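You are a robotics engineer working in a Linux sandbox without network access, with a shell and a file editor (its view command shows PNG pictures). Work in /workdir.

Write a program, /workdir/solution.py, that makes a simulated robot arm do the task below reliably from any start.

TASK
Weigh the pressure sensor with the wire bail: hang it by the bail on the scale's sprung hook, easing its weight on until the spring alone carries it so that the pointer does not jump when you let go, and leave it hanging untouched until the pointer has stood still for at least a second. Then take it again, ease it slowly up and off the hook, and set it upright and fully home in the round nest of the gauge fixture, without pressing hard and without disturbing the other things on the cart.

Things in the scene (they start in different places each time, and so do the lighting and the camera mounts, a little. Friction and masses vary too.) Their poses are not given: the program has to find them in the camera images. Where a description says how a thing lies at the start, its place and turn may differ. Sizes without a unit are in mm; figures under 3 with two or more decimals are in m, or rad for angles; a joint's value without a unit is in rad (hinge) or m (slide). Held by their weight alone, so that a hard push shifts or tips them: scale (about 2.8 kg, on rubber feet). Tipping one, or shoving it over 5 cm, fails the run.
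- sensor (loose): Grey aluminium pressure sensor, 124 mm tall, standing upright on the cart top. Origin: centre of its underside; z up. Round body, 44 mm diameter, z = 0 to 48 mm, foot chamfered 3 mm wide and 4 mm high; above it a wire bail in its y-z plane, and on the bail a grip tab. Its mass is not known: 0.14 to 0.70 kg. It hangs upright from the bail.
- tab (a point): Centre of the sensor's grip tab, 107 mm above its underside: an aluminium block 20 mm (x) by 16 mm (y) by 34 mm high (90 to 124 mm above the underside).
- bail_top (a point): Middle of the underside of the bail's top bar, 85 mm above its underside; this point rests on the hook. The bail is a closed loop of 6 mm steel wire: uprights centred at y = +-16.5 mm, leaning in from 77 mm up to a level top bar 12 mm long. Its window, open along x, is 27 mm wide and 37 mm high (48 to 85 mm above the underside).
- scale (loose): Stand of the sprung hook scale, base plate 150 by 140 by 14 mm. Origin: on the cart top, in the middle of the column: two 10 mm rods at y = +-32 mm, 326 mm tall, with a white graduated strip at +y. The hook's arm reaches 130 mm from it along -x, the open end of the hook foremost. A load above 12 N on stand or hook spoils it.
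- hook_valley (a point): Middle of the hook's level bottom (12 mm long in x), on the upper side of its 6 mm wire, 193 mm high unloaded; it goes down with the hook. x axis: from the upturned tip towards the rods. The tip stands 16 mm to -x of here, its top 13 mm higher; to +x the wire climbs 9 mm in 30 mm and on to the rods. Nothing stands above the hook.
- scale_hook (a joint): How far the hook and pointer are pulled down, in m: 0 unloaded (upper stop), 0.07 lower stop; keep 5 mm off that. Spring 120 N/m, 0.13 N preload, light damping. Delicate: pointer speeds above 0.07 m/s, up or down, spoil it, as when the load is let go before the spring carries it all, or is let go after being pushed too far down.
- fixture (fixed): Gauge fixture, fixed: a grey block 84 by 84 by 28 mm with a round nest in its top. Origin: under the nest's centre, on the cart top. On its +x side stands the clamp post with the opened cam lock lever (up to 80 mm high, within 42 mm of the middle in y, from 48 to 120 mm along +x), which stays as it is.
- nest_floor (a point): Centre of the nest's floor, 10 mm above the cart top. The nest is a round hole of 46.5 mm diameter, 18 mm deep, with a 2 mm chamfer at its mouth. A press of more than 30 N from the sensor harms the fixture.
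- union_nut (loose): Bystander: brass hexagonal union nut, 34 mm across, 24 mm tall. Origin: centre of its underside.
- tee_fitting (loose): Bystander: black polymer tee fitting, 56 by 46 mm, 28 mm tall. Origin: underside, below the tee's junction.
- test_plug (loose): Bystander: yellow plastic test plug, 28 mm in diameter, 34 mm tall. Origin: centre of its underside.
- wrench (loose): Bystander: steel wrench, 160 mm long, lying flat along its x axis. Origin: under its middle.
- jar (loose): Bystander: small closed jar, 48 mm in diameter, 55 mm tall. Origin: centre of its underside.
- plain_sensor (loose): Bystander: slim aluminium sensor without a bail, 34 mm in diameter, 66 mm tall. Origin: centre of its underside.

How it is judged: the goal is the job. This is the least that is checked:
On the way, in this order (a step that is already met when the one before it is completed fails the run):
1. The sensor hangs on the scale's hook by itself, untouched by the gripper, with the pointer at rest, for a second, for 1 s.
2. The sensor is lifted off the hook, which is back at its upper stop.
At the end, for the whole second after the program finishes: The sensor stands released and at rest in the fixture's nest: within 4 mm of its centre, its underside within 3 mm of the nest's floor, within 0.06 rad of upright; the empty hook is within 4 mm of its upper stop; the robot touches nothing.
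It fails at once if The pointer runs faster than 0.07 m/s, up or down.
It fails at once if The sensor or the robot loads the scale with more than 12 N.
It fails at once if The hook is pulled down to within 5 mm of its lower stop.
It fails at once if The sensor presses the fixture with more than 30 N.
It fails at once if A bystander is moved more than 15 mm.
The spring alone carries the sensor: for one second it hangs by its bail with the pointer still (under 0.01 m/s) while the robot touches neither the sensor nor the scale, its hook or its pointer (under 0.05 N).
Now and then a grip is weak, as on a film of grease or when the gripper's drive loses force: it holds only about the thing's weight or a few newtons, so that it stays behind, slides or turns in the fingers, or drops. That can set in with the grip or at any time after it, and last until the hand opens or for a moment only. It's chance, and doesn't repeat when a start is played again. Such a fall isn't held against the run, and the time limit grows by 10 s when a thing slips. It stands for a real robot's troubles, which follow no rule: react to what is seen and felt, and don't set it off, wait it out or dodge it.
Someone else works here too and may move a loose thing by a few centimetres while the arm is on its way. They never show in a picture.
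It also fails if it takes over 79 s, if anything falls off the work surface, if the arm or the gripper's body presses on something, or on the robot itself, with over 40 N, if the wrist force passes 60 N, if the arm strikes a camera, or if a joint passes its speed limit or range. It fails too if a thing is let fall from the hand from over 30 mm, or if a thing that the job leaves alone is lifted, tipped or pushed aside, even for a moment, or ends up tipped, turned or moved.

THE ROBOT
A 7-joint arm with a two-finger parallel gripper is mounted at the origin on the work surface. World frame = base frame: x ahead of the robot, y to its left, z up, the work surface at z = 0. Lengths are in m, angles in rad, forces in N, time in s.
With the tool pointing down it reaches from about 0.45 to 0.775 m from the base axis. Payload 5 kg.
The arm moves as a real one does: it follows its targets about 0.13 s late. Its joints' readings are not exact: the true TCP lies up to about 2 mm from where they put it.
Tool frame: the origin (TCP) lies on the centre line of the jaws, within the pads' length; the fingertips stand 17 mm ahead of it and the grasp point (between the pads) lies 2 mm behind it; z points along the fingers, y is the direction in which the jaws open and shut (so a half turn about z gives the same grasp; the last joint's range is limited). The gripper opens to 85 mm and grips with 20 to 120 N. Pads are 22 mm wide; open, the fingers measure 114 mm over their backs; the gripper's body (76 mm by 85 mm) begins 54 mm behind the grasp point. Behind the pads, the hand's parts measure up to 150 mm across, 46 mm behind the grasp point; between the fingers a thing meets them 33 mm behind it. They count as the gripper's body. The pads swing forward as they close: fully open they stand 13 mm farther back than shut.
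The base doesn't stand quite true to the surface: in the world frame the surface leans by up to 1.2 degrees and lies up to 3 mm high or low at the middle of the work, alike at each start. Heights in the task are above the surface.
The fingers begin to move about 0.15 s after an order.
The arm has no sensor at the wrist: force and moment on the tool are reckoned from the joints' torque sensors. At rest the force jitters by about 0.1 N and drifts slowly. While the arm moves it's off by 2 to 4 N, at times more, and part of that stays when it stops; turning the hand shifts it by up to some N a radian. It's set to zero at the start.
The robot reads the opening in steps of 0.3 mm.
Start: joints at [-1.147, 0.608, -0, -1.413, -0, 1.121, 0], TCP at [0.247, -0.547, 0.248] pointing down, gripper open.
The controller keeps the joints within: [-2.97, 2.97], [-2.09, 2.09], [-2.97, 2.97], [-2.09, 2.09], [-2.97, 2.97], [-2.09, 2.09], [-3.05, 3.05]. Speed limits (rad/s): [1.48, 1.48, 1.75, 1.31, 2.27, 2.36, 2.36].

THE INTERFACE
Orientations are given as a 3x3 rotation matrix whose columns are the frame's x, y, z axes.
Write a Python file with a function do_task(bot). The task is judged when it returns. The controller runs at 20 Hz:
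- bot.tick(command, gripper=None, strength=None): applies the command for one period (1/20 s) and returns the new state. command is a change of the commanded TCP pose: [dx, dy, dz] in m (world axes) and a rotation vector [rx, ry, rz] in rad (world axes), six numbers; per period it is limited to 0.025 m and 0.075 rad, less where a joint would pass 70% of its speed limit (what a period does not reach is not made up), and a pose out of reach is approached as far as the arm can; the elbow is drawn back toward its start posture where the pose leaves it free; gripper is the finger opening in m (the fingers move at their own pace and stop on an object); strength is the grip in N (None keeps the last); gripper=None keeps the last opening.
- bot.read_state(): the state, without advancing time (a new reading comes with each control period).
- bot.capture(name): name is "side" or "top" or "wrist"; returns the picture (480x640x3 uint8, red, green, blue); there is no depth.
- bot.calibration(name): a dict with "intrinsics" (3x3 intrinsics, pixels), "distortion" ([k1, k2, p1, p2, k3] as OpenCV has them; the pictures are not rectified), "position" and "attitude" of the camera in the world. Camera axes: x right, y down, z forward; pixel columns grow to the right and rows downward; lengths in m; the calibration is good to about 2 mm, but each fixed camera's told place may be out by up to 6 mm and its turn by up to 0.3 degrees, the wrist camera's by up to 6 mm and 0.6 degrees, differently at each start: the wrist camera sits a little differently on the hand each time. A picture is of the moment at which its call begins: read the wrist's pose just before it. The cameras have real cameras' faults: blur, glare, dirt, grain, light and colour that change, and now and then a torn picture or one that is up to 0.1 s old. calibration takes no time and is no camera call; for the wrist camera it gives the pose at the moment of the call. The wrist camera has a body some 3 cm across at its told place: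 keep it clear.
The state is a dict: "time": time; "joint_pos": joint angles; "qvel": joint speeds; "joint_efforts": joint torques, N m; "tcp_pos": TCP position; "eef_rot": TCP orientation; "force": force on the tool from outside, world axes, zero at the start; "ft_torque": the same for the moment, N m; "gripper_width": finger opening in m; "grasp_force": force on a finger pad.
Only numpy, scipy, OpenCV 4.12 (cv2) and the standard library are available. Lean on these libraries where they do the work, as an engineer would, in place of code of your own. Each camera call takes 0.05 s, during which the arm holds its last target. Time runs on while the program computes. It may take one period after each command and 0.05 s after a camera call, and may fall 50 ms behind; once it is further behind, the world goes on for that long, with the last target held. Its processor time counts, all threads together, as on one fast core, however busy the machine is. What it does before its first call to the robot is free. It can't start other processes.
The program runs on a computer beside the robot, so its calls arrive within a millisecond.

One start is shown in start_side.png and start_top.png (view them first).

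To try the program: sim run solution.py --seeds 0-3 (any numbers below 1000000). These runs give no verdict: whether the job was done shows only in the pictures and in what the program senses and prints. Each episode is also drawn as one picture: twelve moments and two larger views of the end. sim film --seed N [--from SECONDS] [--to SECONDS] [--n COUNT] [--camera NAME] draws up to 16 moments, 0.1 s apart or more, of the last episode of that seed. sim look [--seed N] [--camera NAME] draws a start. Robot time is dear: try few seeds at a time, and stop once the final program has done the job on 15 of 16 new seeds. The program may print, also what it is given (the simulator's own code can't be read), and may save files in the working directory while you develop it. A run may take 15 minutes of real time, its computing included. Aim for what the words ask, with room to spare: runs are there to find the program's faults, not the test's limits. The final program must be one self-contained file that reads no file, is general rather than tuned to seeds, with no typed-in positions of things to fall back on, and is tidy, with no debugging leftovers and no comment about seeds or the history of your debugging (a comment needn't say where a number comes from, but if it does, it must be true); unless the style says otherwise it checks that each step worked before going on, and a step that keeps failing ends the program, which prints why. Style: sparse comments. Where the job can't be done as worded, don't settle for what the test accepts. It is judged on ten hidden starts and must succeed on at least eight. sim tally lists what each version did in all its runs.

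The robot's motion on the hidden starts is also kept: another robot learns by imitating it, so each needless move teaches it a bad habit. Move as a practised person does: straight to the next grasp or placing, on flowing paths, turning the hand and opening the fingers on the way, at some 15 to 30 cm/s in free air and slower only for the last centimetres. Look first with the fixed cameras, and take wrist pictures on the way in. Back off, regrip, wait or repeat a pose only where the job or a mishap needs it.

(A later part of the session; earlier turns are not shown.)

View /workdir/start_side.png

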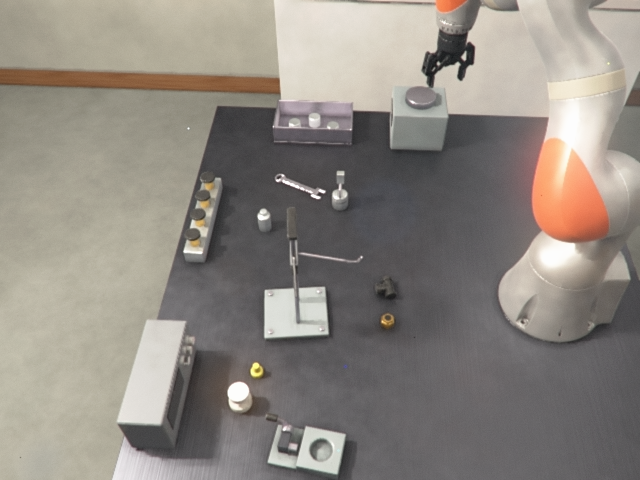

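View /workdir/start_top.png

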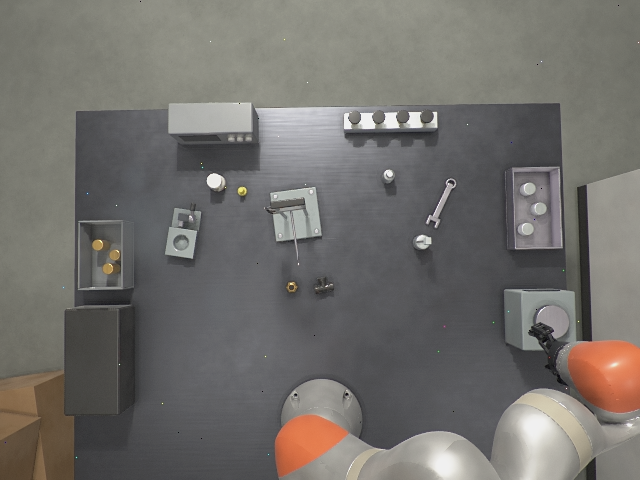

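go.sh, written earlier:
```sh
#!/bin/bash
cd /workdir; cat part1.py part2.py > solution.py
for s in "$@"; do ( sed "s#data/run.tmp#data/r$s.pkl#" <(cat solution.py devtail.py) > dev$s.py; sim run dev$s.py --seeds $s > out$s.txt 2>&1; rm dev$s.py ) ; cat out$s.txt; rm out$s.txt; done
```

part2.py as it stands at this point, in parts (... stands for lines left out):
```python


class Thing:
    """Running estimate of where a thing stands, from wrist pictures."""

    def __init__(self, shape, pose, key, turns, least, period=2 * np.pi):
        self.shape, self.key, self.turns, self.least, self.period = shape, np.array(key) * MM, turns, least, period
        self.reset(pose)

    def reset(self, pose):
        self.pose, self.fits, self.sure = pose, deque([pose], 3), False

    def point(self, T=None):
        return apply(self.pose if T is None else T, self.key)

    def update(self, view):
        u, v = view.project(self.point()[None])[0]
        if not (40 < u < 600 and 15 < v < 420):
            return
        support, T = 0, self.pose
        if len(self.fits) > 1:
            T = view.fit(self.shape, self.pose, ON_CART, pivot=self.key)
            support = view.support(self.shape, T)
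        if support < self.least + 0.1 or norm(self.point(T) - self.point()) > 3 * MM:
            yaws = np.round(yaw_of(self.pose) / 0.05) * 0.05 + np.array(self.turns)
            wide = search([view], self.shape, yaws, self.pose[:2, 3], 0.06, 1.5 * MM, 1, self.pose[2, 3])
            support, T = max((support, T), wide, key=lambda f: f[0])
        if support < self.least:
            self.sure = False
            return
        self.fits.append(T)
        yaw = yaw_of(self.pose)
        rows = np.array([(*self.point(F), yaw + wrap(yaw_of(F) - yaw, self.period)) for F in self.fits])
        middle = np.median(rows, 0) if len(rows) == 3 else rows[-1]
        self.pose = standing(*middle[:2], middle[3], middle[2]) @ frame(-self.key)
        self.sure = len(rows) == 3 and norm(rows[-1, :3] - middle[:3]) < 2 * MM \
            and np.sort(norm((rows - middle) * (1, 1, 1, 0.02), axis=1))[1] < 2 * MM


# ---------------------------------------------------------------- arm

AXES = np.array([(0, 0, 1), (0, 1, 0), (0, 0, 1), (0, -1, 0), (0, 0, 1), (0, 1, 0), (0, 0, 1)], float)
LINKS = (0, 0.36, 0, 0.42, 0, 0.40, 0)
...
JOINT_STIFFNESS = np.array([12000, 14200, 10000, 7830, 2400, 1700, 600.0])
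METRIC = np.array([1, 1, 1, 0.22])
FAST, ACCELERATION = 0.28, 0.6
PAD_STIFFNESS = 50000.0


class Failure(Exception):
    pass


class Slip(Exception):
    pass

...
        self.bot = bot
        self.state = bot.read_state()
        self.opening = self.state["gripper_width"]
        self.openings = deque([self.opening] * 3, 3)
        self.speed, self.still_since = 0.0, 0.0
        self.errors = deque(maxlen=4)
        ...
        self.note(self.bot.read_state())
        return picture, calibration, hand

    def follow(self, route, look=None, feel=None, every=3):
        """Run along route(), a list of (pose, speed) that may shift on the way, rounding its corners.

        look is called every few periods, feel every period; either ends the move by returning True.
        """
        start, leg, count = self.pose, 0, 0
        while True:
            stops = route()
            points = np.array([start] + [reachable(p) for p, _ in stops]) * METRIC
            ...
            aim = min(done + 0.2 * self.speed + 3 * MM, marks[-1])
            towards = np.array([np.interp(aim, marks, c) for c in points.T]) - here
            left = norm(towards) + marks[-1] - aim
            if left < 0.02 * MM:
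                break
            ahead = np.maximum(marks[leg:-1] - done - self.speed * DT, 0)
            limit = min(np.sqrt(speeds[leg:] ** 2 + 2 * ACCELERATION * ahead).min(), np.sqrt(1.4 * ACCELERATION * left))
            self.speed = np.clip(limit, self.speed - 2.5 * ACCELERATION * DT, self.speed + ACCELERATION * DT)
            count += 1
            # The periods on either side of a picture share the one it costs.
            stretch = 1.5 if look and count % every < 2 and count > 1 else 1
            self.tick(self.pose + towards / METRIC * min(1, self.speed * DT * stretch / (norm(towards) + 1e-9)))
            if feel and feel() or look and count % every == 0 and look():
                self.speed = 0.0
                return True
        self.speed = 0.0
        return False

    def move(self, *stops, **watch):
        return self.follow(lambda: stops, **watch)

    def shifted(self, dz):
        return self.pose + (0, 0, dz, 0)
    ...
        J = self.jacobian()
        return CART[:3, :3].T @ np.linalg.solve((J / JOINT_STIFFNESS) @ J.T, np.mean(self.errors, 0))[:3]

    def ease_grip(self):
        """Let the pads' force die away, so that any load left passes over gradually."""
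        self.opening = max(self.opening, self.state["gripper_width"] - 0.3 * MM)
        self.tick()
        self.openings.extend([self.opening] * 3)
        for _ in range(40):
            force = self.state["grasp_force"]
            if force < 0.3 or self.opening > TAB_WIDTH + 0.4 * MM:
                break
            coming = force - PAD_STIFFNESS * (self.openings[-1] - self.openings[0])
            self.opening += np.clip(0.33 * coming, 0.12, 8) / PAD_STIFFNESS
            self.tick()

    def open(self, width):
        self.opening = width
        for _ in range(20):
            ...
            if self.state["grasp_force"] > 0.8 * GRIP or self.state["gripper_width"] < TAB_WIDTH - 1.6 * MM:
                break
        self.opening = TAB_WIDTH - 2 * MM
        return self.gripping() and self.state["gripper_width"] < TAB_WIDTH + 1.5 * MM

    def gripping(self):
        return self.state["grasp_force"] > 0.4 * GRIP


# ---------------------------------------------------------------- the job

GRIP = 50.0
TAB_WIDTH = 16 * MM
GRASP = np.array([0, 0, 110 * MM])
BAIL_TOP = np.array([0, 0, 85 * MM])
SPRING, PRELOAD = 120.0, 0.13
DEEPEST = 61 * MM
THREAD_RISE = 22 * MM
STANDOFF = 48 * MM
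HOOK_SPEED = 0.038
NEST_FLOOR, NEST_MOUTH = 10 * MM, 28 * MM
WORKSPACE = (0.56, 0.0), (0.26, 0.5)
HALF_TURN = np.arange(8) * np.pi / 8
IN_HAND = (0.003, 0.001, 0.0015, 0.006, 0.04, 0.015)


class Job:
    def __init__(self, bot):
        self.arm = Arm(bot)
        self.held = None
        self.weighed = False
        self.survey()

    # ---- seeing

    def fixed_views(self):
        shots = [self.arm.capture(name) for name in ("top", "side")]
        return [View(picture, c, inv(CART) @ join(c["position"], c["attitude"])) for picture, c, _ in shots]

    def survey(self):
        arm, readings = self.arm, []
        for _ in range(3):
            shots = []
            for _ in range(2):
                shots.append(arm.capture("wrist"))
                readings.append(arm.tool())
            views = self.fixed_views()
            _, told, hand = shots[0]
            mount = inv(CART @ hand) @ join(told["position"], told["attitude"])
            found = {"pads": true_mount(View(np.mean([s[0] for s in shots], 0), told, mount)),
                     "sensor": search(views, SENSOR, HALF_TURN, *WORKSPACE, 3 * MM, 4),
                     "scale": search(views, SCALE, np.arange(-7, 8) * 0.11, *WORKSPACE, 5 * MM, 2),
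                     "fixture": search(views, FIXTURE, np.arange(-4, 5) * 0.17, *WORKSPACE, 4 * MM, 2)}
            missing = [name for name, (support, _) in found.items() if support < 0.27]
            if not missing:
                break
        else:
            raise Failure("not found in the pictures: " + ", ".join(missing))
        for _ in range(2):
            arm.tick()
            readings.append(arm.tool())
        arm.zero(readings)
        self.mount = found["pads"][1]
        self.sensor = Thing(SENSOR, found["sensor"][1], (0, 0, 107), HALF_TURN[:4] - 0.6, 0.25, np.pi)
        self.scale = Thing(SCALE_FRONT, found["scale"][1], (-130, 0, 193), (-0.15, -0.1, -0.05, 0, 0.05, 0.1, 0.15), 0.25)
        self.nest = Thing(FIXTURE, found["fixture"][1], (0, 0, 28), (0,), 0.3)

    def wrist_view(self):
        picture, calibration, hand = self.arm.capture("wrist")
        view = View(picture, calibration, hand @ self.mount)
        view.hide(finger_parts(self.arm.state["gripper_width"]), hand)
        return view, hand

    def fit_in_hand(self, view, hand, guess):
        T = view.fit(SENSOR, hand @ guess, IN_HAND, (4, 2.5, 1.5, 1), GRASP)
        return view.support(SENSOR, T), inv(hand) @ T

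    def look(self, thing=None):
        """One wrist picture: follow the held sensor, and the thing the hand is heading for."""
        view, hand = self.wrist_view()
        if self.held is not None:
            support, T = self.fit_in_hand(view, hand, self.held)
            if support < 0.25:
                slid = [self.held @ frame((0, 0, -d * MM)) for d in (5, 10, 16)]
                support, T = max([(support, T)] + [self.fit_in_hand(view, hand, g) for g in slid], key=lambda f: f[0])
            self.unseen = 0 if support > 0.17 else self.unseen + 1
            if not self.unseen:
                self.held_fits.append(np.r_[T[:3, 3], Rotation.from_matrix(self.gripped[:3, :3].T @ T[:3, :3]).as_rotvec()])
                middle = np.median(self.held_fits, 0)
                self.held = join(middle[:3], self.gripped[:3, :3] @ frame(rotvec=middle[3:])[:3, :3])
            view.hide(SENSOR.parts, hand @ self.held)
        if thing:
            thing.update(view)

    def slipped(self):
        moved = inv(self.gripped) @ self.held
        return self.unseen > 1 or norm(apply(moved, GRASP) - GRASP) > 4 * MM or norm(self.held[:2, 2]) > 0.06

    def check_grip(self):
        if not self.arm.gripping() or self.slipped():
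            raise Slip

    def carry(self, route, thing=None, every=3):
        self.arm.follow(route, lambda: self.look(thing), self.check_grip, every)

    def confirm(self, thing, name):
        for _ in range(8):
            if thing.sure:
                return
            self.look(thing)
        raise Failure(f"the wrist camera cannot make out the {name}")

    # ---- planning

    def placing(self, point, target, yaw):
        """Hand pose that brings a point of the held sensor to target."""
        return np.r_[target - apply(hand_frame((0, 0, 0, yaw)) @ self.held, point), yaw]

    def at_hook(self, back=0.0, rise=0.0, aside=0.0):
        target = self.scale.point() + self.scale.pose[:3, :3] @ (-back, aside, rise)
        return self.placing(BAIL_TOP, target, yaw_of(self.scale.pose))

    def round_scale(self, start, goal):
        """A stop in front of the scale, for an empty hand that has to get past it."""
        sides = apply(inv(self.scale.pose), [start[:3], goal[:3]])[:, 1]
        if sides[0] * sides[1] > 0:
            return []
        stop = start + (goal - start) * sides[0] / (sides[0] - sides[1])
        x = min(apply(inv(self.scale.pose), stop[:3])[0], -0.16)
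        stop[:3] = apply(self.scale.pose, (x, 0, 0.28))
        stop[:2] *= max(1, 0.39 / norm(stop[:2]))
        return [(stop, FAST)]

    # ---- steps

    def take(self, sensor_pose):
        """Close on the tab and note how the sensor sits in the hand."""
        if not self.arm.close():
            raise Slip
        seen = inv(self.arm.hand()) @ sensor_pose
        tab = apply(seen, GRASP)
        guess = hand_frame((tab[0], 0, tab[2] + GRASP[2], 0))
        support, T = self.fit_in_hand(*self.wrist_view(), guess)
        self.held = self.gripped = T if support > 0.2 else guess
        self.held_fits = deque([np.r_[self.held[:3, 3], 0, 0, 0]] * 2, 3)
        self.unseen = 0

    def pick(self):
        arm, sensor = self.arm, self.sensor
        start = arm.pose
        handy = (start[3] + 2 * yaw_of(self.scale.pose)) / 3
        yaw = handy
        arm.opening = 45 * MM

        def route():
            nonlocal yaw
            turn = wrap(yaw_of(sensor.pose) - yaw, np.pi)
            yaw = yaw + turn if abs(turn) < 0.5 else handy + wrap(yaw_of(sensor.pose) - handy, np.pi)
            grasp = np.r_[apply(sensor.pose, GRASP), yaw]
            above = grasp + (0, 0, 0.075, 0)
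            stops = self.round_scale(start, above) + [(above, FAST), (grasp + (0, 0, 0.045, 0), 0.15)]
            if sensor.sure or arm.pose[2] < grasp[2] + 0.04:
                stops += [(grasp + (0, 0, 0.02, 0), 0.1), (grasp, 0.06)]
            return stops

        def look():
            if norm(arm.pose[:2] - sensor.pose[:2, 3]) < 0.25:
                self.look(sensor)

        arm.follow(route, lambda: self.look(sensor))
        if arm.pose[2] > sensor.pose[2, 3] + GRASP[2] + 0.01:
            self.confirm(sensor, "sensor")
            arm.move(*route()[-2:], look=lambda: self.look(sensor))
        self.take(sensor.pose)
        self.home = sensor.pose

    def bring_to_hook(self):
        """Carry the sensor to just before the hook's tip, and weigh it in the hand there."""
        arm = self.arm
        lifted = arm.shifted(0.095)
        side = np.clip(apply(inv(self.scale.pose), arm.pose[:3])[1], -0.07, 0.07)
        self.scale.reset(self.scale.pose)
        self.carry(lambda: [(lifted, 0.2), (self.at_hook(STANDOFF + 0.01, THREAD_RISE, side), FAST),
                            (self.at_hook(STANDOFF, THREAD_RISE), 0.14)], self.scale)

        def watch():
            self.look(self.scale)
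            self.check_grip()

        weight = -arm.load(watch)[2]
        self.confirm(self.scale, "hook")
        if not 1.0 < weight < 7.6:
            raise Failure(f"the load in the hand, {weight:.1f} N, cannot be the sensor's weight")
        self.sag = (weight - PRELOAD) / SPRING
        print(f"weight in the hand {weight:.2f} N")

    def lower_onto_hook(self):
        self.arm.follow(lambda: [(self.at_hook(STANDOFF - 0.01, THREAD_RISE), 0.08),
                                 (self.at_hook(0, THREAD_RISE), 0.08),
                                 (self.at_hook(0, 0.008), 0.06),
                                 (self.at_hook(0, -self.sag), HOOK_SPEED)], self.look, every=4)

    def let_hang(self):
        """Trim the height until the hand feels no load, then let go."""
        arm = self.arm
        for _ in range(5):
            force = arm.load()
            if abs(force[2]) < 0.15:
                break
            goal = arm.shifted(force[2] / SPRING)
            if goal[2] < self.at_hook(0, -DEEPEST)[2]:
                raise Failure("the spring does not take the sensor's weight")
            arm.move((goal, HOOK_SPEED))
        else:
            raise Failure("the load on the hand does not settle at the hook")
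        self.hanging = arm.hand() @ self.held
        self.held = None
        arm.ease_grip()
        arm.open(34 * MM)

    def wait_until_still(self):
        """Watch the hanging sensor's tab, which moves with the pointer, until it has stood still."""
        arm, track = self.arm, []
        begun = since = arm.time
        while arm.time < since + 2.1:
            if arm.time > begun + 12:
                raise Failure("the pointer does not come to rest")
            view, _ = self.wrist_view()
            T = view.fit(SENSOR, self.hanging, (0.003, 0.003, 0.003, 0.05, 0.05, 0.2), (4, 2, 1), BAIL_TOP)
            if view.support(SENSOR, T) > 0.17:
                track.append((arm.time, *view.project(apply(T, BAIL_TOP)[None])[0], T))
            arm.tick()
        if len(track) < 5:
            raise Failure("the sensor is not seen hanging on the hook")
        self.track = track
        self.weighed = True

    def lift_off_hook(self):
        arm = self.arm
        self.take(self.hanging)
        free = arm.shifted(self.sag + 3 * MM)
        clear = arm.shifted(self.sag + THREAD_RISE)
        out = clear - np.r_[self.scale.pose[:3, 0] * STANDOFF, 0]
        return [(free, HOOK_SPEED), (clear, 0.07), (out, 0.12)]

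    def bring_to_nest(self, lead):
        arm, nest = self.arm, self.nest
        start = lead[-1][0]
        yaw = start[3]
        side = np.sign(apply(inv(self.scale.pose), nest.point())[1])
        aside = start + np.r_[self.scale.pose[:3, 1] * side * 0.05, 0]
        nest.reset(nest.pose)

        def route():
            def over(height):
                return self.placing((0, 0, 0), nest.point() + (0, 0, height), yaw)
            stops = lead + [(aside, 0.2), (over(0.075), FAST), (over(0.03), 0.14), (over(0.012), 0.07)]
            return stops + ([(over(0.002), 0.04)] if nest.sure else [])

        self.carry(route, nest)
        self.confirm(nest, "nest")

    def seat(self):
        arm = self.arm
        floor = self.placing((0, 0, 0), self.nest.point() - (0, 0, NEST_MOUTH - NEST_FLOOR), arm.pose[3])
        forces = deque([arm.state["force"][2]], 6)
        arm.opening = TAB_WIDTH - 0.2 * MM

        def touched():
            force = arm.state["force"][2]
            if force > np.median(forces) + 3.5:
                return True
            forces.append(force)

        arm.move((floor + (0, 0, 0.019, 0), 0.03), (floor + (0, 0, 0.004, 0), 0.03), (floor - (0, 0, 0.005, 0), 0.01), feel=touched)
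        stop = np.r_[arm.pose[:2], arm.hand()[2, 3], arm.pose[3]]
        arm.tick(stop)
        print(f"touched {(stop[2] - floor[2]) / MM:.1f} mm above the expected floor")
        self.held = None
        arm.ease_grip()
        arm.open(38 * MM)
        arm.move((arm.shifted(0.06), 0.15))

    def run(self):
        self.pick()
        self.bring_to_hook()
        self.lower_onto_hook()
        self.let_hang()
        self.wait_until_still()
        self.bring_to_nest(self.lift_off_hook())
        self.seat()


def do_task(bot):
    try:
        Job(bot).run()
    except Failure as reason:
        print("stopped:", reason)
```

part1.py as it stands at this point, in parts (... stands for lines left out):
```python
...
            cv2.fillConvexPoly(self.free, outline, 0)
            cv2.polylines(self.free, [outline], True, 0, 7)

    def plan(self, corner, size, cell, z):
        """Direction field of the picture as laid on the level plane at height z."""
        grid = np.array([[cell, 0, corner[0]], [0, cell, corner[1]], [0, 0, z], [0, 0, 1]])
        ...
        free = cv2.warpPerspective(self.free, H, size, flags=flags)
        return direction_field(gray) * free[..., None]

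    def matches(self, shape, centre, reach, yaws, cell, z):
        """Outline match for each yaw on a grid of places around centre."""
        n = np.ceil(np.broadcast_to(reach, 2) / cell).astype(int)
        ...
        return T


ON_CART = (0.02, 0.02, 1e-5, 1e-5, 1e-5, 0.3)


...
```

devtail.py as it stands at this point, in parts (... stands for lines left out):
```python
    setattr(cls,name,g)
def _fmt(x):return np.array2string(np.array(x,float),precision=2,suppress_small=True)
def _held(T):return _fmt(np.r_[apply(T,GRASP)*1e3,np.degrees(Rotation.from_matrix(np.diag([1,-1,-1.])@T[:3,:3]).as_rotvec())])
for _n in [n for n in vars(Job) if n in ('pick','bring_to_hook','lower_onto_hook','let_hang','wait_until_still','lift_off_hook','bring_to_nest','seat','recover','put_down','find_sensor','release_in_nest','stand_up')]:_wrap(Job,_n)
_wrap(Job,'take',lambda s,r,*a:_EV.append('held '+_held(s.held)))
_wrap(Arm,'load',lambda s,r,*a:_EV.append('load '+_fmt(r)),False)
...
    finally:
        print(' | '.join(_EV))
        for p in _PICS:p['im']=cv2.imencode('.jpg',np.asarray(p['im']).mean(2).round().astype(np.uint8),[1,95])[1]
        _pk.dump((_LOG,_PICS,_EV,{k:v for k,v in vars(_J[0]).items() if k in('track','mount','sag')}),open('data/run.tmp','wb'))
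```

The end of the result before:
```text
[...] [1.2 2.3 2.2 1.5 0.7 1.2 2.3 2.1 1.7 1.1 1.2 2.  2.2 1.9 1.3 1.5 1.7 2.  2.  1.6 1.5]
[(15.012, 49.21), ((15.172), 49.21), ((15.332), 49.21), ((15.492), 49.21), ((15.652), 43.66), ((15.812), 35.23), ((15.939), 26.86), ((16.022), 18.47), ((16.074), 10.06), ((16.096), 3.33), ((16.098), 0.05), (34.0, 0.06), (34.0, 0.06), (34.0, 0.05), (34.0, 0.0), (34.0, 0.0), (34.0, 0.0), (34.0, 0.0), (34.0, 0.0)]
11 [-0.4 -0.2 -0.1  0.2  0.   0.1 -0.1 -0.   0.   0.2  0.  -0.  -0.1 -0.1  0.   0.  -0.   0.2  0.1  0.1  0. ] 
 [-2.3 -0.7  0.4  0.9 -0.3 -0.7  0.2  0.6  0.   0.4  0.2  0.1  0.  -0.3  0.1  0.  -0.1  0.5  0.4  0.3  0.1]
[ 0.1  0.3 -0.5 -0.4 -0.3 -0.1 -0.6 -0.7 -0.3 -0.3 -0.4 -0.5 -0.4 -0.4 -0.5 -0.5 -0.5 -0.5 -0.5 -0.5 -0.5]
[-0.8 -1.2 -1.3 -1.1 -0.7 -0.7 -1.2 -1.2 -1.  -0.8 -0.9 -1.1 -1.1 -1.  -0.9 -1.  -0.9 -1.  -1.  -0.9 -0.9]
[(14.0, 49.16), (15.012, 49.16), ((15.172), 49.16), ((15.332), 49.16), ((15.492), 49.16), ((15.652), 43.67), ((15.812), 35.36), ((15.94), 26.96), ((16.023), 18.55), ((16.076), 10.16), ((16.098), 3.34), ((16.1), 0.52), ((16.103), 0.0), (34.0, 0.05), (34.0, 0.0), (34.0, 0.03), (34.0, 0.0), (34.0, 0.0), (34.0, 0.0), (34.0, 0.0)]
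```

```bash
cd /workdir; python3 - <<'E'
s=open('part2.py').read()
a=s.index("class Thing");b=s.index("# ---------------------------------------------------------------- arm")
s=s[:a]+'''class Thing:
    """Running estimate of where a thing stands, from wrist pictures."""

    def __init__(self, shape, pose, key, turns, needed, period=2 * np.pi):
        self.shape, self.key, self.turns = shape, np.array(key) * MM, np.array(turns)
        self.needed, self.period = needed, period
        self.reset(pose)

    def reset(self, pose):
        self.pose, self.fits, self.seen, self.sure = pose, deque([pose] * 2, 3), 0, False

    def point(self, T=None):
        return apply(self.pose if T is None else T, self.key)

    def update(self, view):
        if len(view.trace(self.shape, self.pose)[0]) < self.needed:
            return
        support, T = 0, self.pose
        if self.seen:
            T = view.fit(self.shape, self.fits[-1], ON_CART, pivot=self.key)
            support = view.support(self.shape, T)
        if support < FOUND + 0.1 or norm(self.point(T) - self.point()) > 3 * MM:
            yaws = np.round(yaw_of(self.pose) / 0.05) * 0.05 + self.turns
            wide = search([view], self.shape, yaws, self.pose[:2, 3], 0.07, 1.5 * MM, 1, self.pose[2, 3])
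            support, T = max((support, T), wide, key=lambda f: f[0])
        if support < FOUND:
            self.sure = False
            return
        self.seen += 1
        self.fits.append(T)
        yaw = yaw_of(self.pose)
        rows = np.array([(*self.point(F), yaw + wrap(yaw_of(F) - yaw, self.period)) for F in self.fits])
        middle = np.median(rows, 0)
        self.pose = standing(*middle[:2], middle[3], middle[2]) @ frame(-self.key)
        agree = norm((rows - middle) * (1, 1, 1, 0.02), axis=1)[-self.seen:] < 2 * MM
        self.sure = agree[-1] and agree.sum() > 1


'''+s[b:]
s=s.replace("deque([self.opening] * 3, 3)","deque([self.opening] * 4, 4)")
s=s.replace('''    def follow(self, route, look=None, feel=None, every=3):''','''    def follow(self, route, look=None, feel=None, pace=lambda: 3):''')
s=s.replace('''        look is called every few periods, feel every period; either ends the move by returning True.
        """
        start, leg, count = self.pose, 0, 0
''','''        look is called every pace() periods, feel every period; feel ends the move by returning True.
        """
        start, leg, count, looked = self.pose, 0, 0, False
        self.speed = 0.0
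''')
a=s.index("            count += 1\n");b=s.index("    def move(self")
s=s[:a]+'''            count += 1
            due = bool(look) and count >= pace()
            # The periods on either side of a picture share the one it costs.
            stride = self.speed * DT * (1 + 0.5 * (due or looked))
            self.tick(self.pose + towards / METRIC * min(1, stride / (norm(towards) + 1e-9)))
            if feel and feel():
                return True
            if due:
                look()
                count = 0
            looked = due

'''+s[b:]
s=s.replace('''            if left < 0.02 * MM:
                break
''','''            if left < 0.02 * MM:
                return False
''')
a=s.index("    def ease_grip");b=s.index("    def open(self")
s=s[:a]+'''    def ease_grip(self):
        """Let the pads' force die away, so that any load left passes over gradually."""
        slack = TAB_WIDTH - 0.05 * MM
        for wanted in (7, 5, 4, 3, 2, 1.4, 1.0, 0.7, 0.5, 0.35, 0.25, 0.17, 0.1, 0.05, 0, -0.1, -0.3):
            force = self.state["grasp_force"]
            if 0.4 < force < 9 and self.openings[0] > TAB_WIDTH - 0.4 * MM:
                slack = self.openings[0] + force / PAD_STIFFNESS
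            self.opening = max(self.opening, slack - wanted / PAD_STIFFNESS)
            self.tick()

'''+s[b:]
s=s.replace('''        return self.gripping() and self.state["gripper_width"] < TAB_WIDTH + 1.5 * MM
''','''        return self.gripping() and self.state["gripper_width"] < TAB_WIDTH + 1.5 * MM

    def empty(self):
        return self.state["grasp_force"] < 0.1 and self.state["gripper_width"] < TAB_WIDTH - 1.3 * MM
''')
s=s[:s.index("# ---------------------------------------------------------------- the job")]
s+='''# ---------------------------------------------------------------- the job

GRASP = np.array([0, 0, 110 * MM])
BAIL_TOP = np.array([0, 0, 85 * MM])
FOOT = np.zeros(3)
SPRING, PRELOAD = 120.0, 0.13
DEEPEST = 61 * MM
# The tab would rest against the hook's upturned tip if the bail sat in the very middle of the valley.
PAST_VALLEY = 3.5 * MM
THREAD_RISE = 22 * MM
STANDOFF = 52 * MM
HOOK_SPEED = 0.034
NEST_FLOOR, NEST_MOUTH, PLATE_TOP = 10 * MM, 28 * MM, 14 * MM
WORKSPACE = np.array([0.56, 0.0]), np.array([0.26, 0.5])
HALF_TURN = np.arange(8) * np.pi / 8
SCALE_TURNS = np.arange(-7, 8) * 0.11


class Job:
    def __init__(self, bot):
        self.arm = Arm(bot)
        self.held = None
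        self.hanging = None
        self.weighed = False
        self.weight = None
        self.survey()

    # ---- seeing

    def fixed_views(self):
        shots = [self.arm.capture(name) for name in ("top", "side")]
        return [View(picture, c, inv(CART) @ join(c["position"], c["attitude"])) for picture, c, _ in shots]

    def survey(self):
        arm, readings = self.arm, []
        for _ in range(3):
            shots = []
            for _ in range(2):
                shots.append(arm.capture("wrist"))
                readings.append(arm.tool())
            views = self.fixed_views()
            readings.append(arm.tool())
            _, told, hand = shots[0]
            mount = inv(CART @ hand) @ join(told["position"], told["attitude"])
            found = {"pads": true_mount(View(np.mean([s[0] for s in shots], 0), told, mount)),
                     "sensor": search(views, SENSOR, HALF_TURN, *WORKSPACE, 3 * MM, 4),
                     "scale": search(views, SCALE, SCALE_TURNS, *WORKSPACE, 5 * MM, 2),
                     "fixture": search(views, FIXTURE, np.arange(-4, 5) * 0.17, *WORKSPACE, 4 * MM, 2)}
            missing = [name for name, (support, _) in found.items() if support < FOUND]
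            if not missing:
                break
        else:
            raise Failure("not found in the pictures: " + ", ".join(missing))
        for _ in range(2):
            arm.tick()
            readings.append(arm.tool())
        arm.zero(readings)
        self.overview, self.mount = views[0], found["pads"][1]
        self.sensor = Thing(SENSOR, found["sensor"][1], (0, 0, 107), HALF_TURN[:4] - 0.6, 230, np.pi)
        self.scale = Thing(SCALE_FRONT, found["scale"][1], (-130, 0, 193), np.arange(-3, 4) * 0.1, 70)
        self.nest = Thing(FIXTURE, found["fixture"][1], (0, 0, 28), (0,), 90)
        self.home = self.sensor.pose[:2, 3]

    def wrist_view(self):
        picture, calibration, hand = self.arm.capture("wrist")
        view = View(picture, calibration, hand @ self.mount)
        view.hide(finger_parts(self.arm.state["gripper_width"]), hand)
        return view, hand

    def fit_in_hand(self, view, hand, guess, sigma):
        T = view.fit(SENSOR, hand @ guess, sigma, (4, 2.5, 1.5, 1), GRASP)
        return view.support(SENSOR, T), inv(hand) @ T

    def track_held(self, view, hand):
        """Follow the sensor as it may slide along the pads or turn between them."""
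        def try_from(slide, pitch=0.0):
            guess = self.held @ frame(GRASP, (0, pitch, 0)) @ frame(-GRASP)
            guess[:3, 3] += (apply(self.gripped, GRASP)[0] - apply(guess, GRASP)[0], 0, slide)
            return self.fit_in_hand(view, hand, guess, (0.0002, 0.0004, 0.003, 0.003, 0.04, 0.005))

        support, T = try_from(0)
        if support < 0.7 * self.held_support:
            others = [try_from(5 * MM), try_from(11 * MM), try_from(18 * MM), try_from(0, 0.15), try_from(0, -0.15)]
            support, T = max([(support, T)] + others, key=lambda f: f[0])
        self.unseen = 0 if support > 0.18 else self.unseen + 1
        if not self.unseen:
            self.held_support += 0.3 * (support - self.held_support)
            self.held_fits.append(twist(self.gripped, T))
            middle = np.median(self.held_fits, 0)
            self.held = join(self.gripped[:3, 3] + middle[:3], frame(rotvec=middle[3:])[:3, :3] @ self.gripped[:3, :3])

    def look(self, thing=None):
        """One wrist picture, for the held sensor and for the thing the hand is heading for."""
        view, hand = self.wrist_view()
        if self.held is not None:
            self.track_held(view, hand)
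            view.hide(SENSOR.parts, hand @ self.held)
        if thing:
            thing.update(view)

    def confirm(self, thing):
        for _ in range(6):
            if not thing.sure:
                self.look(thing)
        return thing.sure

    def check_grip(self):
        slid = norm(apply(self.held, GRASP) - apply(self.gripped, GRASP))
        if not self.arm.gripping() or self.unseen > 1 or slid > 3.5 * MM or norm(self.held[:2, 2]) > 0.07:
            raise Mishap("the sensor slipped")

    def carry(self, route, thing=None):
        def pace():
            return 3 if self.arm.speed < 0.2 or thing and norm(thing.point()[:2] - self.arm.pose[:2]) < 0.2 else 5

        self.arm.follow(route, lambda: self.look(thing), self.check_grip, pace)

    # ---- planning

    @property
    def sag(self):
        return (self.weight - PRELOAD) / SPRING

    def placing(self, point, target, yaw):
        """Hand pose that brings a point of the held sensor to target."""
        return np.r_[target - apply(hand_frame((0, 0, 0, yaw)) @ self.held, point), yaw]

    def hook_point(self, back=0.0, rise=0.0, aside=0.0):
        return self.scale.point() + self.scale.pose[:3, :3] @ (PAST_VALLEY - back, aside, rise)

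    def at_hook(self, *offsets):
        return self.placing(BAIL_TOP, self.hook_point(*offsets), yaw_of(self.scale.pose))

    def from_hook(self, point):
        return (point[:3] - self.hook_point()) @ self.scale.pose[:3, :3]

    def round_scale(self, start, goal, back, height):
        """A stop in front of the hook, if the way from start to goal leads past it."""
        a, b = self.from_hook(start), self.from_hook(goal)
        if a[1] * b[1] > 0 or min(abs(a[1]), abs(b[1])) < 0.03:
            return []
        share = a[1] / (a[1] - b[1])
        place = self.hook_point(max(back, -(a + share * (b - a))[0]))[:2]
        return [(np.r_[place * max(1, 0.38 / norm(place)), height, start[3] + share * (goal[3] - start[3])], FAST)]

    def free_spot(self):
        """The nearest bare patch of the cart with room for the hand."""
        cell, (centre, reach) = 5 * MM, WORKSPACE
        size = (2 * reach / cell).astype(int)
        gray = self.overview.laid_flat(self.overview.gray, centre - reach, size, cell, 0.02)
        clutter = abs(cv2.GaussianBlur(gray, (0, 0), 1) - cv2.GaussianBlur(gray, (0, 0), 4)) > 4
        room = cv2.distanceTransform((~clutter).astype(np.uint8), cv2.DIST_L2, 5) * cell
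        spots = np.argwhere(room > 0.06)[:, ::-1] * cell + centre - reach
        radius = norm(spots, axis=1)
        beside = abs((spots - self.scale.point()[:2]) @ self.scale.pose[:2, 1])
        spots = spots[(radius > 0.44) & (radius < 0.68) & (beside > 0.13) & (abs(spots[:, 1]) < 0.4)]
        spots = np.vstack([spots, self.home])
        return spots[norm(spots - self.arm.pose[:2], axis=1).argmin()]

    # ---- steps

    def take(self, sensor_pose):
        """Close on the tab and note how the sensor sits in the hand."""
        if not self.arm.close():
            raise Mishap("the fingers did not get a firm hold of the tab")
        tab = apply(inv(self.arm.hand()) @ sensor_pose, GRASP)
        T = hand_frame((tab[0], 0, tab[2] + GRASP[2], 0))
        view, hand = self.wrist_view()
        for _ in range(2):
            self.held_support, T = self.fit_in_hand(view, hand, T, (0.003, 0.001, 0.0004, 0.005, 0.04, 0.015))
        self.held = self.gripped = T
        self.held_fits = deque([np.zeros(6)] * 2, 3)
        self.unseen = 0

    def pick(self):
        arm, sensor = self.arm, self.sensor
        start = arm.pose
        yaw = handy = (start[3] + 2 * yaw_of(self.scale.pose)) / 3
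        if norm(start[:2] - sensor.pose[:2, 3]) < 0.012:
            yaw = start[3]
        arm.opening = 45 * MM

        def route():
            nonlocal yaw
            turn = wrap(yaw_of(sensor.pose) - yaw, np.pi)
            yaw = yaw + turn if abs(turn) < 0.5 else handy + wrap(yaw_of(sensor.pose) - handy, np.pi)
            grasp = np.r_[apply(sensor.pose, GRASP), yaw]
            above, near = grasp + (0, 0, 0.085, 0), grasp + (0, 0, 0.045, 0)
            if norm((start - grasp)[[0, 1, 3]] * (1, 1, 0.04)) < 0.012:
                return [(grasp + (0, 0, np.clip(start[2] - grasp[2], 0, 0.03), 0), 0.12), (grasp, 0.06)]
            stops = [(np.r_[start[:2], near[2] + 0.01, start[3]], 0.15)] if start[2] < near[2] else []
            stops += self.round_scale(start, above, 0.035, 0.28) + [(above, FAST), (near, 0.16)]
            if sensor.sure or sensor.seen and arm.pose[2] < near[2] - 0.005 and norm((arm.pose - grasp)[:2]) < 0.01:
                stops += [(grasp + (0, 0, 0.02, 0), 0.11), (grasp, 0.06)]
            return stops

        for _ in range(3):
            arm.follow(route, lambda: self.look(sensor),
                       pace=lambda: 3 if norm(arm.pose[:2] - sensor.pose[:2, 3]) < 0.16 else np.inf)
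            if not self.confirm(sensor):
                raise Mishap("the sensor is not where it was seen")
            if norm((arm.pose[:3] - apply(sensor.pose, GRASP))) < 2 * MM:
                return self.take(sensor.pose)
            start = arm.pose
        raise Mishap("the hand did not reach the tab")

    def lift_stop(self):
        return np.r_[self.arm.pose[:2], 0.205, self.arm.pose[3]], 0.2

    def bring_to_hook(self):
        """Carry the sensor to just before the hook's tip, and weigh it in the hand there."""
        arm, scale = self.arm, self.scale
        lift = self.lift_stop()
        side = np.clip(self.from_hook(arm.pose)[1], -0.07, 0.07)
        scale.reset(scale.pose)
        self.carry(lambda: [lift, (self.at_hook(STANDOFF + 0.01, THREAD_RISE, side), FAST),
                            (self.at_hook(STANDOFF, THREAD_RISE), 0.14)], scale)
        if not self.confirm(scale):
            support, pose = search(self.fixed_views()[1:], SCALE, SCALE_TURNS, scale.pose[:2, 3], 0.12, 4 * MM, 2)
            if support > FOUND:
                scale.reset(pose)
                self.carry(lambda: [(self.at_hook(STANDOFF, THREAD_RISE), 0.1)], scale)
            if not self.confirm(scale):
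                raise Failure("the wrist camera cannot make out the hook")

        def watch():
            self.look(scale)
            self.check_grip()

        self.weight = -arm.load(watch)[2]
        if not 1.0 < self.weight < 7.4:
            raise Failure(f"the load in the hand, {self.weight:.1f} N, cannot be the sensor's weight")

    def lower_onto_hook(self, thread=True):
        def route():
            way_in = [(self.at_hook(STANDOFF - 0.015, THREAD_RISE), 0.08), (self.at_hook(-0.001, THREAD_RISE), 0.08),
                      (self.at_hook(-0.001, 0.009), 0.045)]
            return way_in * thread + [(self.at_hook(0, -self.sag), HOOK_SPEED)]

        def dropped():
            if self.arm.empty():
                raise Mishap("the sensor slipped out at the hook")

        self.arm.follow(route, self.look, dropped, lambda: 4)

    def let_hang(self):
        """Trim the hand's place until it feels no load, then let go."""
        arm = self.arm
        for tries in range(6):
            force = arm.load(self.look)
            on_slope = tries < 3 and norm(force[:2]) > 0.3 + 0.55 * self.weight
            if abs(force[2]) < 0.13 and not on_slope:
                break
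            goal = arm.pose + np.r_[on_slope * 1.5 * MM * force[:2] / norm(force[:2]), force[2] / SPRING, 0]
            if goal[2] < self.at_hook(0, -DEEPEST - 2 * MM)[2] or force[2] < -0.9 * self.weight and tries > 1:
                raise Failure("the hook does not take the sensor's weight")
            arm.move((goal, 0.025))
        else:
            raise Failure("the load on the hand does not settle at the hook")
        self.hanging, self.held = arm.hand() @ self.held, None
        arm.ease_grip()
        arm.open(34 * MM)

    def see_hanging(self):
        """Pose of the hanging sensor and the picture row of its bail, which moves with the pointer."""
        view, _ = self.wrist_view()
        T = view.fit(SENSOR, self.hanging, (0.003, 0.002, 0.001, 0.05, 0.05, 0.2), (4, 2, 1), BAIL_TOP)
        if view.support(SENSOR, T) > 0.2:
            return T, view.project(apply(T, BAIL_TOP)[None])[0, 1]

    def wait_until_still(self):
        arm, track = self.arm, []
        begun = arm.time
        while arm.time < begun + 10:
            seen = self.see_hanging()
            arm.tick()
            if not seen or arm.state["grasp_force"] > 0.03:
                if arm.time > begun + 1.5 and not track:
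                    raise Mishap("the sensor is not seen hanging free on the hook")
                continue
            track.append((arm.time, seen[1]))
            times, rows = np.transpose(track)
            seconds = [rows[np.floor(arm.time - times) == k] for k in (0, 1)]
            # The allowance grows so that grainy pictures do not pass for a moving pointer for ever.
            allowance = 0.35 + 0.1 * max(0, arm.time - begun - 3)
            if arm.time > begun + 2 and all(len(r) > 4 and r.std() < allowance for r in seconds):
                self.hanging, self.weighed, self.track = seen[0], True, track
                print(f"weighed: the spring carries {self.weight:.2f} N")
                return
        raise Failure("the pointer does not come to rest")

    def take_from_hook(self):
        """Grip the hanging sensor. Returns the stops that ease it up and off the hook."""
        arm = self.arm
        grasp = np.r_[apply(self.hanging, GRASP), arm.pose[3]]
        if norm(grasp - arm.pose) > 4 * MM:
            arm.move((grasp, 0.06))
        self.take(self.hanging)
        self.hanging = None
        clear = arm.shifted(self.sag + THREAD_RISE)
        return [(arm.shifted(self.sag + 5 * MM), HOOK_SPEED), (clear, 0.055),
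                (clear - np.r_[self.scale.pose[:3, 0] * STANDOFF, 0], 0.12)]

    def bring_to_nest(self, lead):
        nest = self.nest
        start = lead[-1][0]
        yaw = yaw_of(self.scale.pose)
        goal = np.r_[nest.point(), yaw]
        if abs(self.from_hook(start)[1]) < 0.03:
            side = np.sign(self.from_hook(goal)[1])
            lead = lead + [(start + np.r_[self.scale.pose[:3, 1] * side * 0.05, 0], 0.2)]
        else:
            lead = lead + self.round_scale(start, goal, 0.09, 0.21)
        nest.reset(nest.pose)

        def route():
            return lead + [(self.placing(FOOT, nest.point() + (0, 0, height), yaw), speed)
                           for height, speed in ((0.075, FAST), (0.03, 0.15), (0.01, 0.07))]

        self.carry(route, nest)
        if not self.confirm(nest):
            raise Failure("the wrist camera cannot make out the nest")

    def set_down(self, place):
        """Lower the sensor's foot onto place until it is felt, and let go. Returns how far above place that was."""
        arm = self.arm
        down = self.placing(FOOT, place, arm.pose[3])
        forces = deque([arm.state["force"][2]] * 3, 8)

        def touched():
            if arm.pose[2] < down[2] + 0.016:
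                # A light grip lets the tab slide before the foot can press hard.
                arm.opening = max(arm.opening, TAB_WIDTH - (2 + (self.weight or 7)) / PAD_STIFFNESS)
            forces.append(arm.state["force"][2])
            return forces[-1] > np.median(forces) + 3.5

        stops = [(down + (0, 0, height, 0), speed) for height, speed in ((0.023, 0.05), (0.004, 0.03), (-0.005, 0.005))]
        arm.move(*[stop for stop in stops if stop[0][2] < arm.pose[2]], feel=touched)
        height = arm.hand()[2, 3]
        arm.tick(np.r_[arm.pose[:2], height + 0.2 * MM, arm.pose[3]])
        self.held = None
        for _ in range(4):
            arm.opening = min(arm.opening + 0.06 * MM, TAB_WIDTH + MM)
            arm.tick()
        arm.open(40 * MM)
        return height - down[2]

    def seat(self):
        arm = self.arm
        floor = self.nest.point() - (0, 0, NEST_MOUTH - NEST_FLOOR)
        short = self.set_down(floor)
        home, verdicts = standing(*floor[:2], arm.pose[3], floor[2]), []

        def inspect():
            view, _ = self.wrist_view()
            T = view.fit(SENSOR, home, (0.002, 0.002, 0.001, 0.03, 0.03, 0.2), (4, 2, 1))
            verdicts.append(view.support(SENSOR, T) > 0.2 and norm((T - home)[:3, 3]) < 4 * MM and norm(T[:2, 2]) < 0.05)

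        inspect()
        arm.move((arm.shifted(0.05), 0.15), look=inspect)
        print(f"set down {short / MM:.1f} mm from the expected floor; seen seated in {sum(verdicts)} of {len(verdicts)} pictures")
        if np.mean(verdicts) < (0.5 if abs(short) > 4 * MM else 0.2):
            raise Mishap("the sensor is not fully home in the nest")

    # ---- mishaps

    def find_sensor(self):
        """Look for the sensor wherever it may have landed, backing off if the arm hides it."""
        arm = self.arm
        landings = [(arm.pose[:2], 0.15, 0.0), (self.scale.pose[:2, 3], 0.08, PLATE_TOP),
                    (self.nest.pose[:2, 3], 0.04, NEST_MOUTH), (self.nest.pose[:2, 3], 0.004, NEST_FLOOR)]
        landings = [spot for spot in landings if norm(spot[0] - arm.pose[:2]) < 0.2]
        for _ in range(2):
            view = self.wrist_view()[0]
            found = [search([view], SENSOR, HALF_TURN, centre, reach, 2 * MM, 2, z) for centre, reach, z in landings]
            support, pose = max(found, key=lambda f: f[0])
            if support > FOUND + 0.07 and len(view.trace(SENSOR, pose)[0]) > 150:
                return self.sensor.reset(pose)
            view = self.fixed_views()[1]
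            found = [search([view], SENSOR, HALF_TURN, centre, reach, 3 * MM, 2, z) for centre, reach, z in landings]
            support, pose = max(found, key=lambda f: f[0])
            if support > FOUND + 0.07:
                return self.sensor.reset(pose)
            arm.move((np.r_[arm.pose[:2] * min(1, 0.4 / norm(arm.pose[:2])), 0.33, arm.pose[3]], 0.2))
            arm.load()
        support, pose = search(self.fixed_views(), SENSOR, HALF_TURN, *WORKSPACE, 3 * MM, 4)
        if support < FOUND:
            raise Failure("the sensor is nowhere to be seen standing")
        self.sensor.reset(pose)

    def recover(self):
        """Get the sensor safely out of the hand, hanging or standing, and find out where it is."""
        arm = self.arm
        offset = self.from_hook(arm.pose)
        threaded = self.weight and offset[0] > -0.02 and abs(offset[1]) < 0.015 and offset[2] > -0.05
        if self.held is not None and not arm.empty():
            self.look()
            if threaded:
                self.lower_onto_hook(thread=False)
                return self.let_hang()
            foot = apply(arm.hand() @ self.held, FOOT)
            place = np.r_[foot[:2], self.sensor.pose[2, 3]]
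            if norm(foot[:2] - self.nest.point()[:2]) < 0.015 and self.weighed and self.confirm(self.nest):
                place = self.nest.point() - (0, 0, NEST_MOUTH - NEST_FLOOR)
            elif norm(foot[:2] - self.sensor.pose[:2, 3]) > 0.015:
                place = np.r_[self.free_spot(), 0]
            over = self.placing(FOOT, place + (0, 0, 0.03), arm.pose[3])
            if norm(over[:2] - arm.pose[:2]) > 2 * MM or arm.pose[2] > over[2]:
                arm.move((np.r_[over[:2], arm.pose[2:]], 0.2), (np.r_[over[:2], min(over[2], arm.pose[2]), over[3]], 0.2),
                         feel=arm.empty)
            if not arm.empty():
                self.look()
                self.set_down(place)
        self.held = None
        arm.open(45 * MM)
        if threaded:
            self.hanging = standing(0, 0, yaw_of(self.scale.pose)) @ frame(-BAIL_TOP)
            self.hanging[:3, 3] += self.hook_point(0, -self.sag)
            if any(self.see_hanging() for _ in range(3)):
                return
        self.hanging = None
        self.find_sensor()

    def attempt(self):
        if self.hanging is None:
            self.pick()
            if not self.weighed:
                self.bring_to_hook()
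                self.lower_onto_hook()
                self.let_hang()
        if not self.weighed:
            self.wait_until_still()
        self.bring_to_nest([self.lift_stop()] if self.hanging is None else self.take_from_hook())
        self.seat()

    def run(self):
        step = self.attempt
        for _ in range(8):
            try:
                step()
                if step == self.attempt:
                    return
                step = self.attempt
            except Mishap as mishap:
                print(f"{self.arm.time:.1f} s: {mishap}")
                step = self.recover
        raise Failure("too many mishaps")


def do_task(bot):
    try:
        Job(bot).run()
        print("done: the sensor is weighed and stands in the nest")
    except Failure as reason:
        print("stopped:", reason)
'''
s=s.replace("class Slip(Exception)","class Mishap(Exception)").replace("PAD_STIFFNESS = 50000.0\n","PAD_STIFFNESS = 49700.0\nGRIP = 50.0\nTAB_WIDTH = 16 * MM\n")
open('part2.py','w').write(s)
s=open('part1.py').read()
a=s.index("    def plan(self");b=s.index("    def matches")
s=s[:a]+'''    def laid_flat(self, picture, corner, size, cell, z):
        """The picture as laid on a grid in the level plane at height z."""
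        grid = np.array([[cell, 0, corner[0]], [0, cell, corner[1]], [0, 0, z], [0, 0, 1]])
        return cv2.warpPerspective(picture, self.K @ inv(self.pose)[:3] @ grid, size,
                                   flags=cv2.INTER_LINEAR | cv2.WARP_INVERSE_MAP, borderMode=cv2.BORDER_REPLICATE)

    def plan(self, corner, size, cell, z):
        pixels = cell * self.K[0, 0] / (self.pose[2, 3] - z)
        gray = cv2.GaussianBlur(self.gray, (0, 0), pixels / 2) if pixels > 1.5 else self.gray
        gray, free = (self.laid_flat(picture, corner, size, cell, z) for picture in (gray, self.free))
        return direction_field(gray) * free[..., None]

'''+s[b:]
s=s.replace("ON_CART = (0.02","FOUND = 0.26\nON_CART = (0.02")
open('part1.py','w').write(s)
s=open('devtail.py').read()
s=s.replace("'lift_off_hook'","'take_from_hook','set_down'").replace("('track','mount','sag')","('track','mount','weight')")
open('devtail.py','w').write(s)
E
./go.sh 0 1 2 3
```

```text
seed 0: ran (23.47 s, 1.32 s of it while the program computed)
  peaks (forces smoothed over 0.04 s; joint_speed as a share of its limit): {'wrist_N': 10.16, 'joint_speed': 0.41}
  printed:
    weighed: the spring carries 6.53 N
    set down 0.8 mm from the expected floor; seen seated in 4 of 4 pictures
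    done: the sensor is weighed and stands in the nest
    0.78 pick | 3.73 take | held [ 0.49  0.71  0.03  0.3   0.37 -0.14] | 4.53 bring_to_hook | load [-0.11 -0.09 -6.53] | 7.63 lower_onto_hook | 10.38 let_hang | load [ 0.42 -0.95 -0.07] | 10.98 ease_grip | 12.08 wait_until_still | 14.18 take_from_hook | 14.18 take | held [ 0.37  0.62  1.2   0.58 -0.16 -0.33] | 14.88 bring_to_nest | 18.93 seat | 18.93 set_down
seed 0 drawn, picture: /workdir/pics/film_21_0.png
1 run
seed 1: ran (23.99 s, 1.39 s of it while the program computed)
  peaks (forces smoothed over 0.04 s; joint_speed as a share of its limit): {'wrist_N': 6.65, 'joint_speed': 0.4}
  printed:
    weighed: the spring carries 4.45 N
    set down 0.1 mm from the expected floor; seen seated in 4 of 4 pictures
    done: the sensor is weighed and stands in the nest
    0.72 pick | 3.38 take | held [ 0.38  0.68  0.21  0.23  0.61 -0.08] | 4.17 bring_to_hook | load [-0.08 -0.14 -4.45] | 7.25 lower_onto_hook | 9.40 let_hang | load [0.51 0.04 0.16] | load [ 0.4   0.03 -0.14] | load [0.57 0.06 0.1 ] | 11.50 ease_grip | 12.60 wait_until_still | 15.00 take_from_hook | 15.00 take | held [ 0.09  0.64 -0.63  0.34 -0.07 -0.25] | 15.70 bring_to_nest | 19.15 seat | 19.15 set_down
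seed 1 drawn, picture: /workdir/pics/film_22_1.png
1 run
seed 2: ran (25.26 s, 1.86 s of it while the program computed)
  peaks (forces smoothed over 0.04 s; joint_speed as a share of its limit): {'wrist_N': 9.98, 'joint_speed': 0.33}; upsets: ['sensor was moved 19 mm at 2.4 s']
  printed:
    weighed: the spring carries 4.83 N
    set down 0.9 mm from the expected floor; seen seated in 4 of 4 pictures
    done: the sensor is weighed and stands in the nest
    0.80 pick | 3.50 take | held [ 0.92 -0.42  0.05 -0.67  0.77  1.19] | 4.30 bring_to_hook | load [-0.2  -0.04 -4.83] | 7.89 lower_onto_hook | 10.19 let_hang | load [ 0.42 -0.4   0.21] | load [ 0.19 -0.4   0.03] | 11.59 ease_grip | 12.69 wait_until_still | 15.99 take_from_hook | 15.99 take | held [ 0.93 -0.58 -1.22 -0.54  0.26  1.03] | 16.69 bring_to_nest | 20.54 seat | 20.54 set_down
seed 2 drawn, picture: /workdir/pics/film_23_2.png
1 run
seed 3: ran (24.08 s, 1.83 s of it while the program computed)
  peaks (forces smoothed over 0.04 s; joint_speed as a share of its limit): {'wrist_N': 9.49, 'joint_speed': 0.44}; upsets: ['sensor was moved 25 mm at 1.9 s']
  printed:
    weighed: the spring carries 5.52 N
    set down 0.1 mm from the expected floor; seen seated in 4 of 4 pictures
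    done: the sensor is weighed and stands in the nest
    0.79 pick | 3.69 take | held [ 0.16  0.51  0.14  0.17 -0.08  0.04] | 4.49 bring_to_hook | load [-0.1  -0.08 -5.52] | 8.77 lower_onto_hook | 11.32 let_hang | load [ 0.43 -0.74  0.05] | 11.97 ease_grip | 13.07 wait_until_still | 15.17 take_from_hook | 15.17 take | held [ 0.94  0.38  0.29  0.13  0.15 -0.05] | 15.87 bring_to_nest | 19.37 seat | 19.37 set_down
seed 3 drawn, picture: /workdir/pics/film_24_3.png
1 run
```

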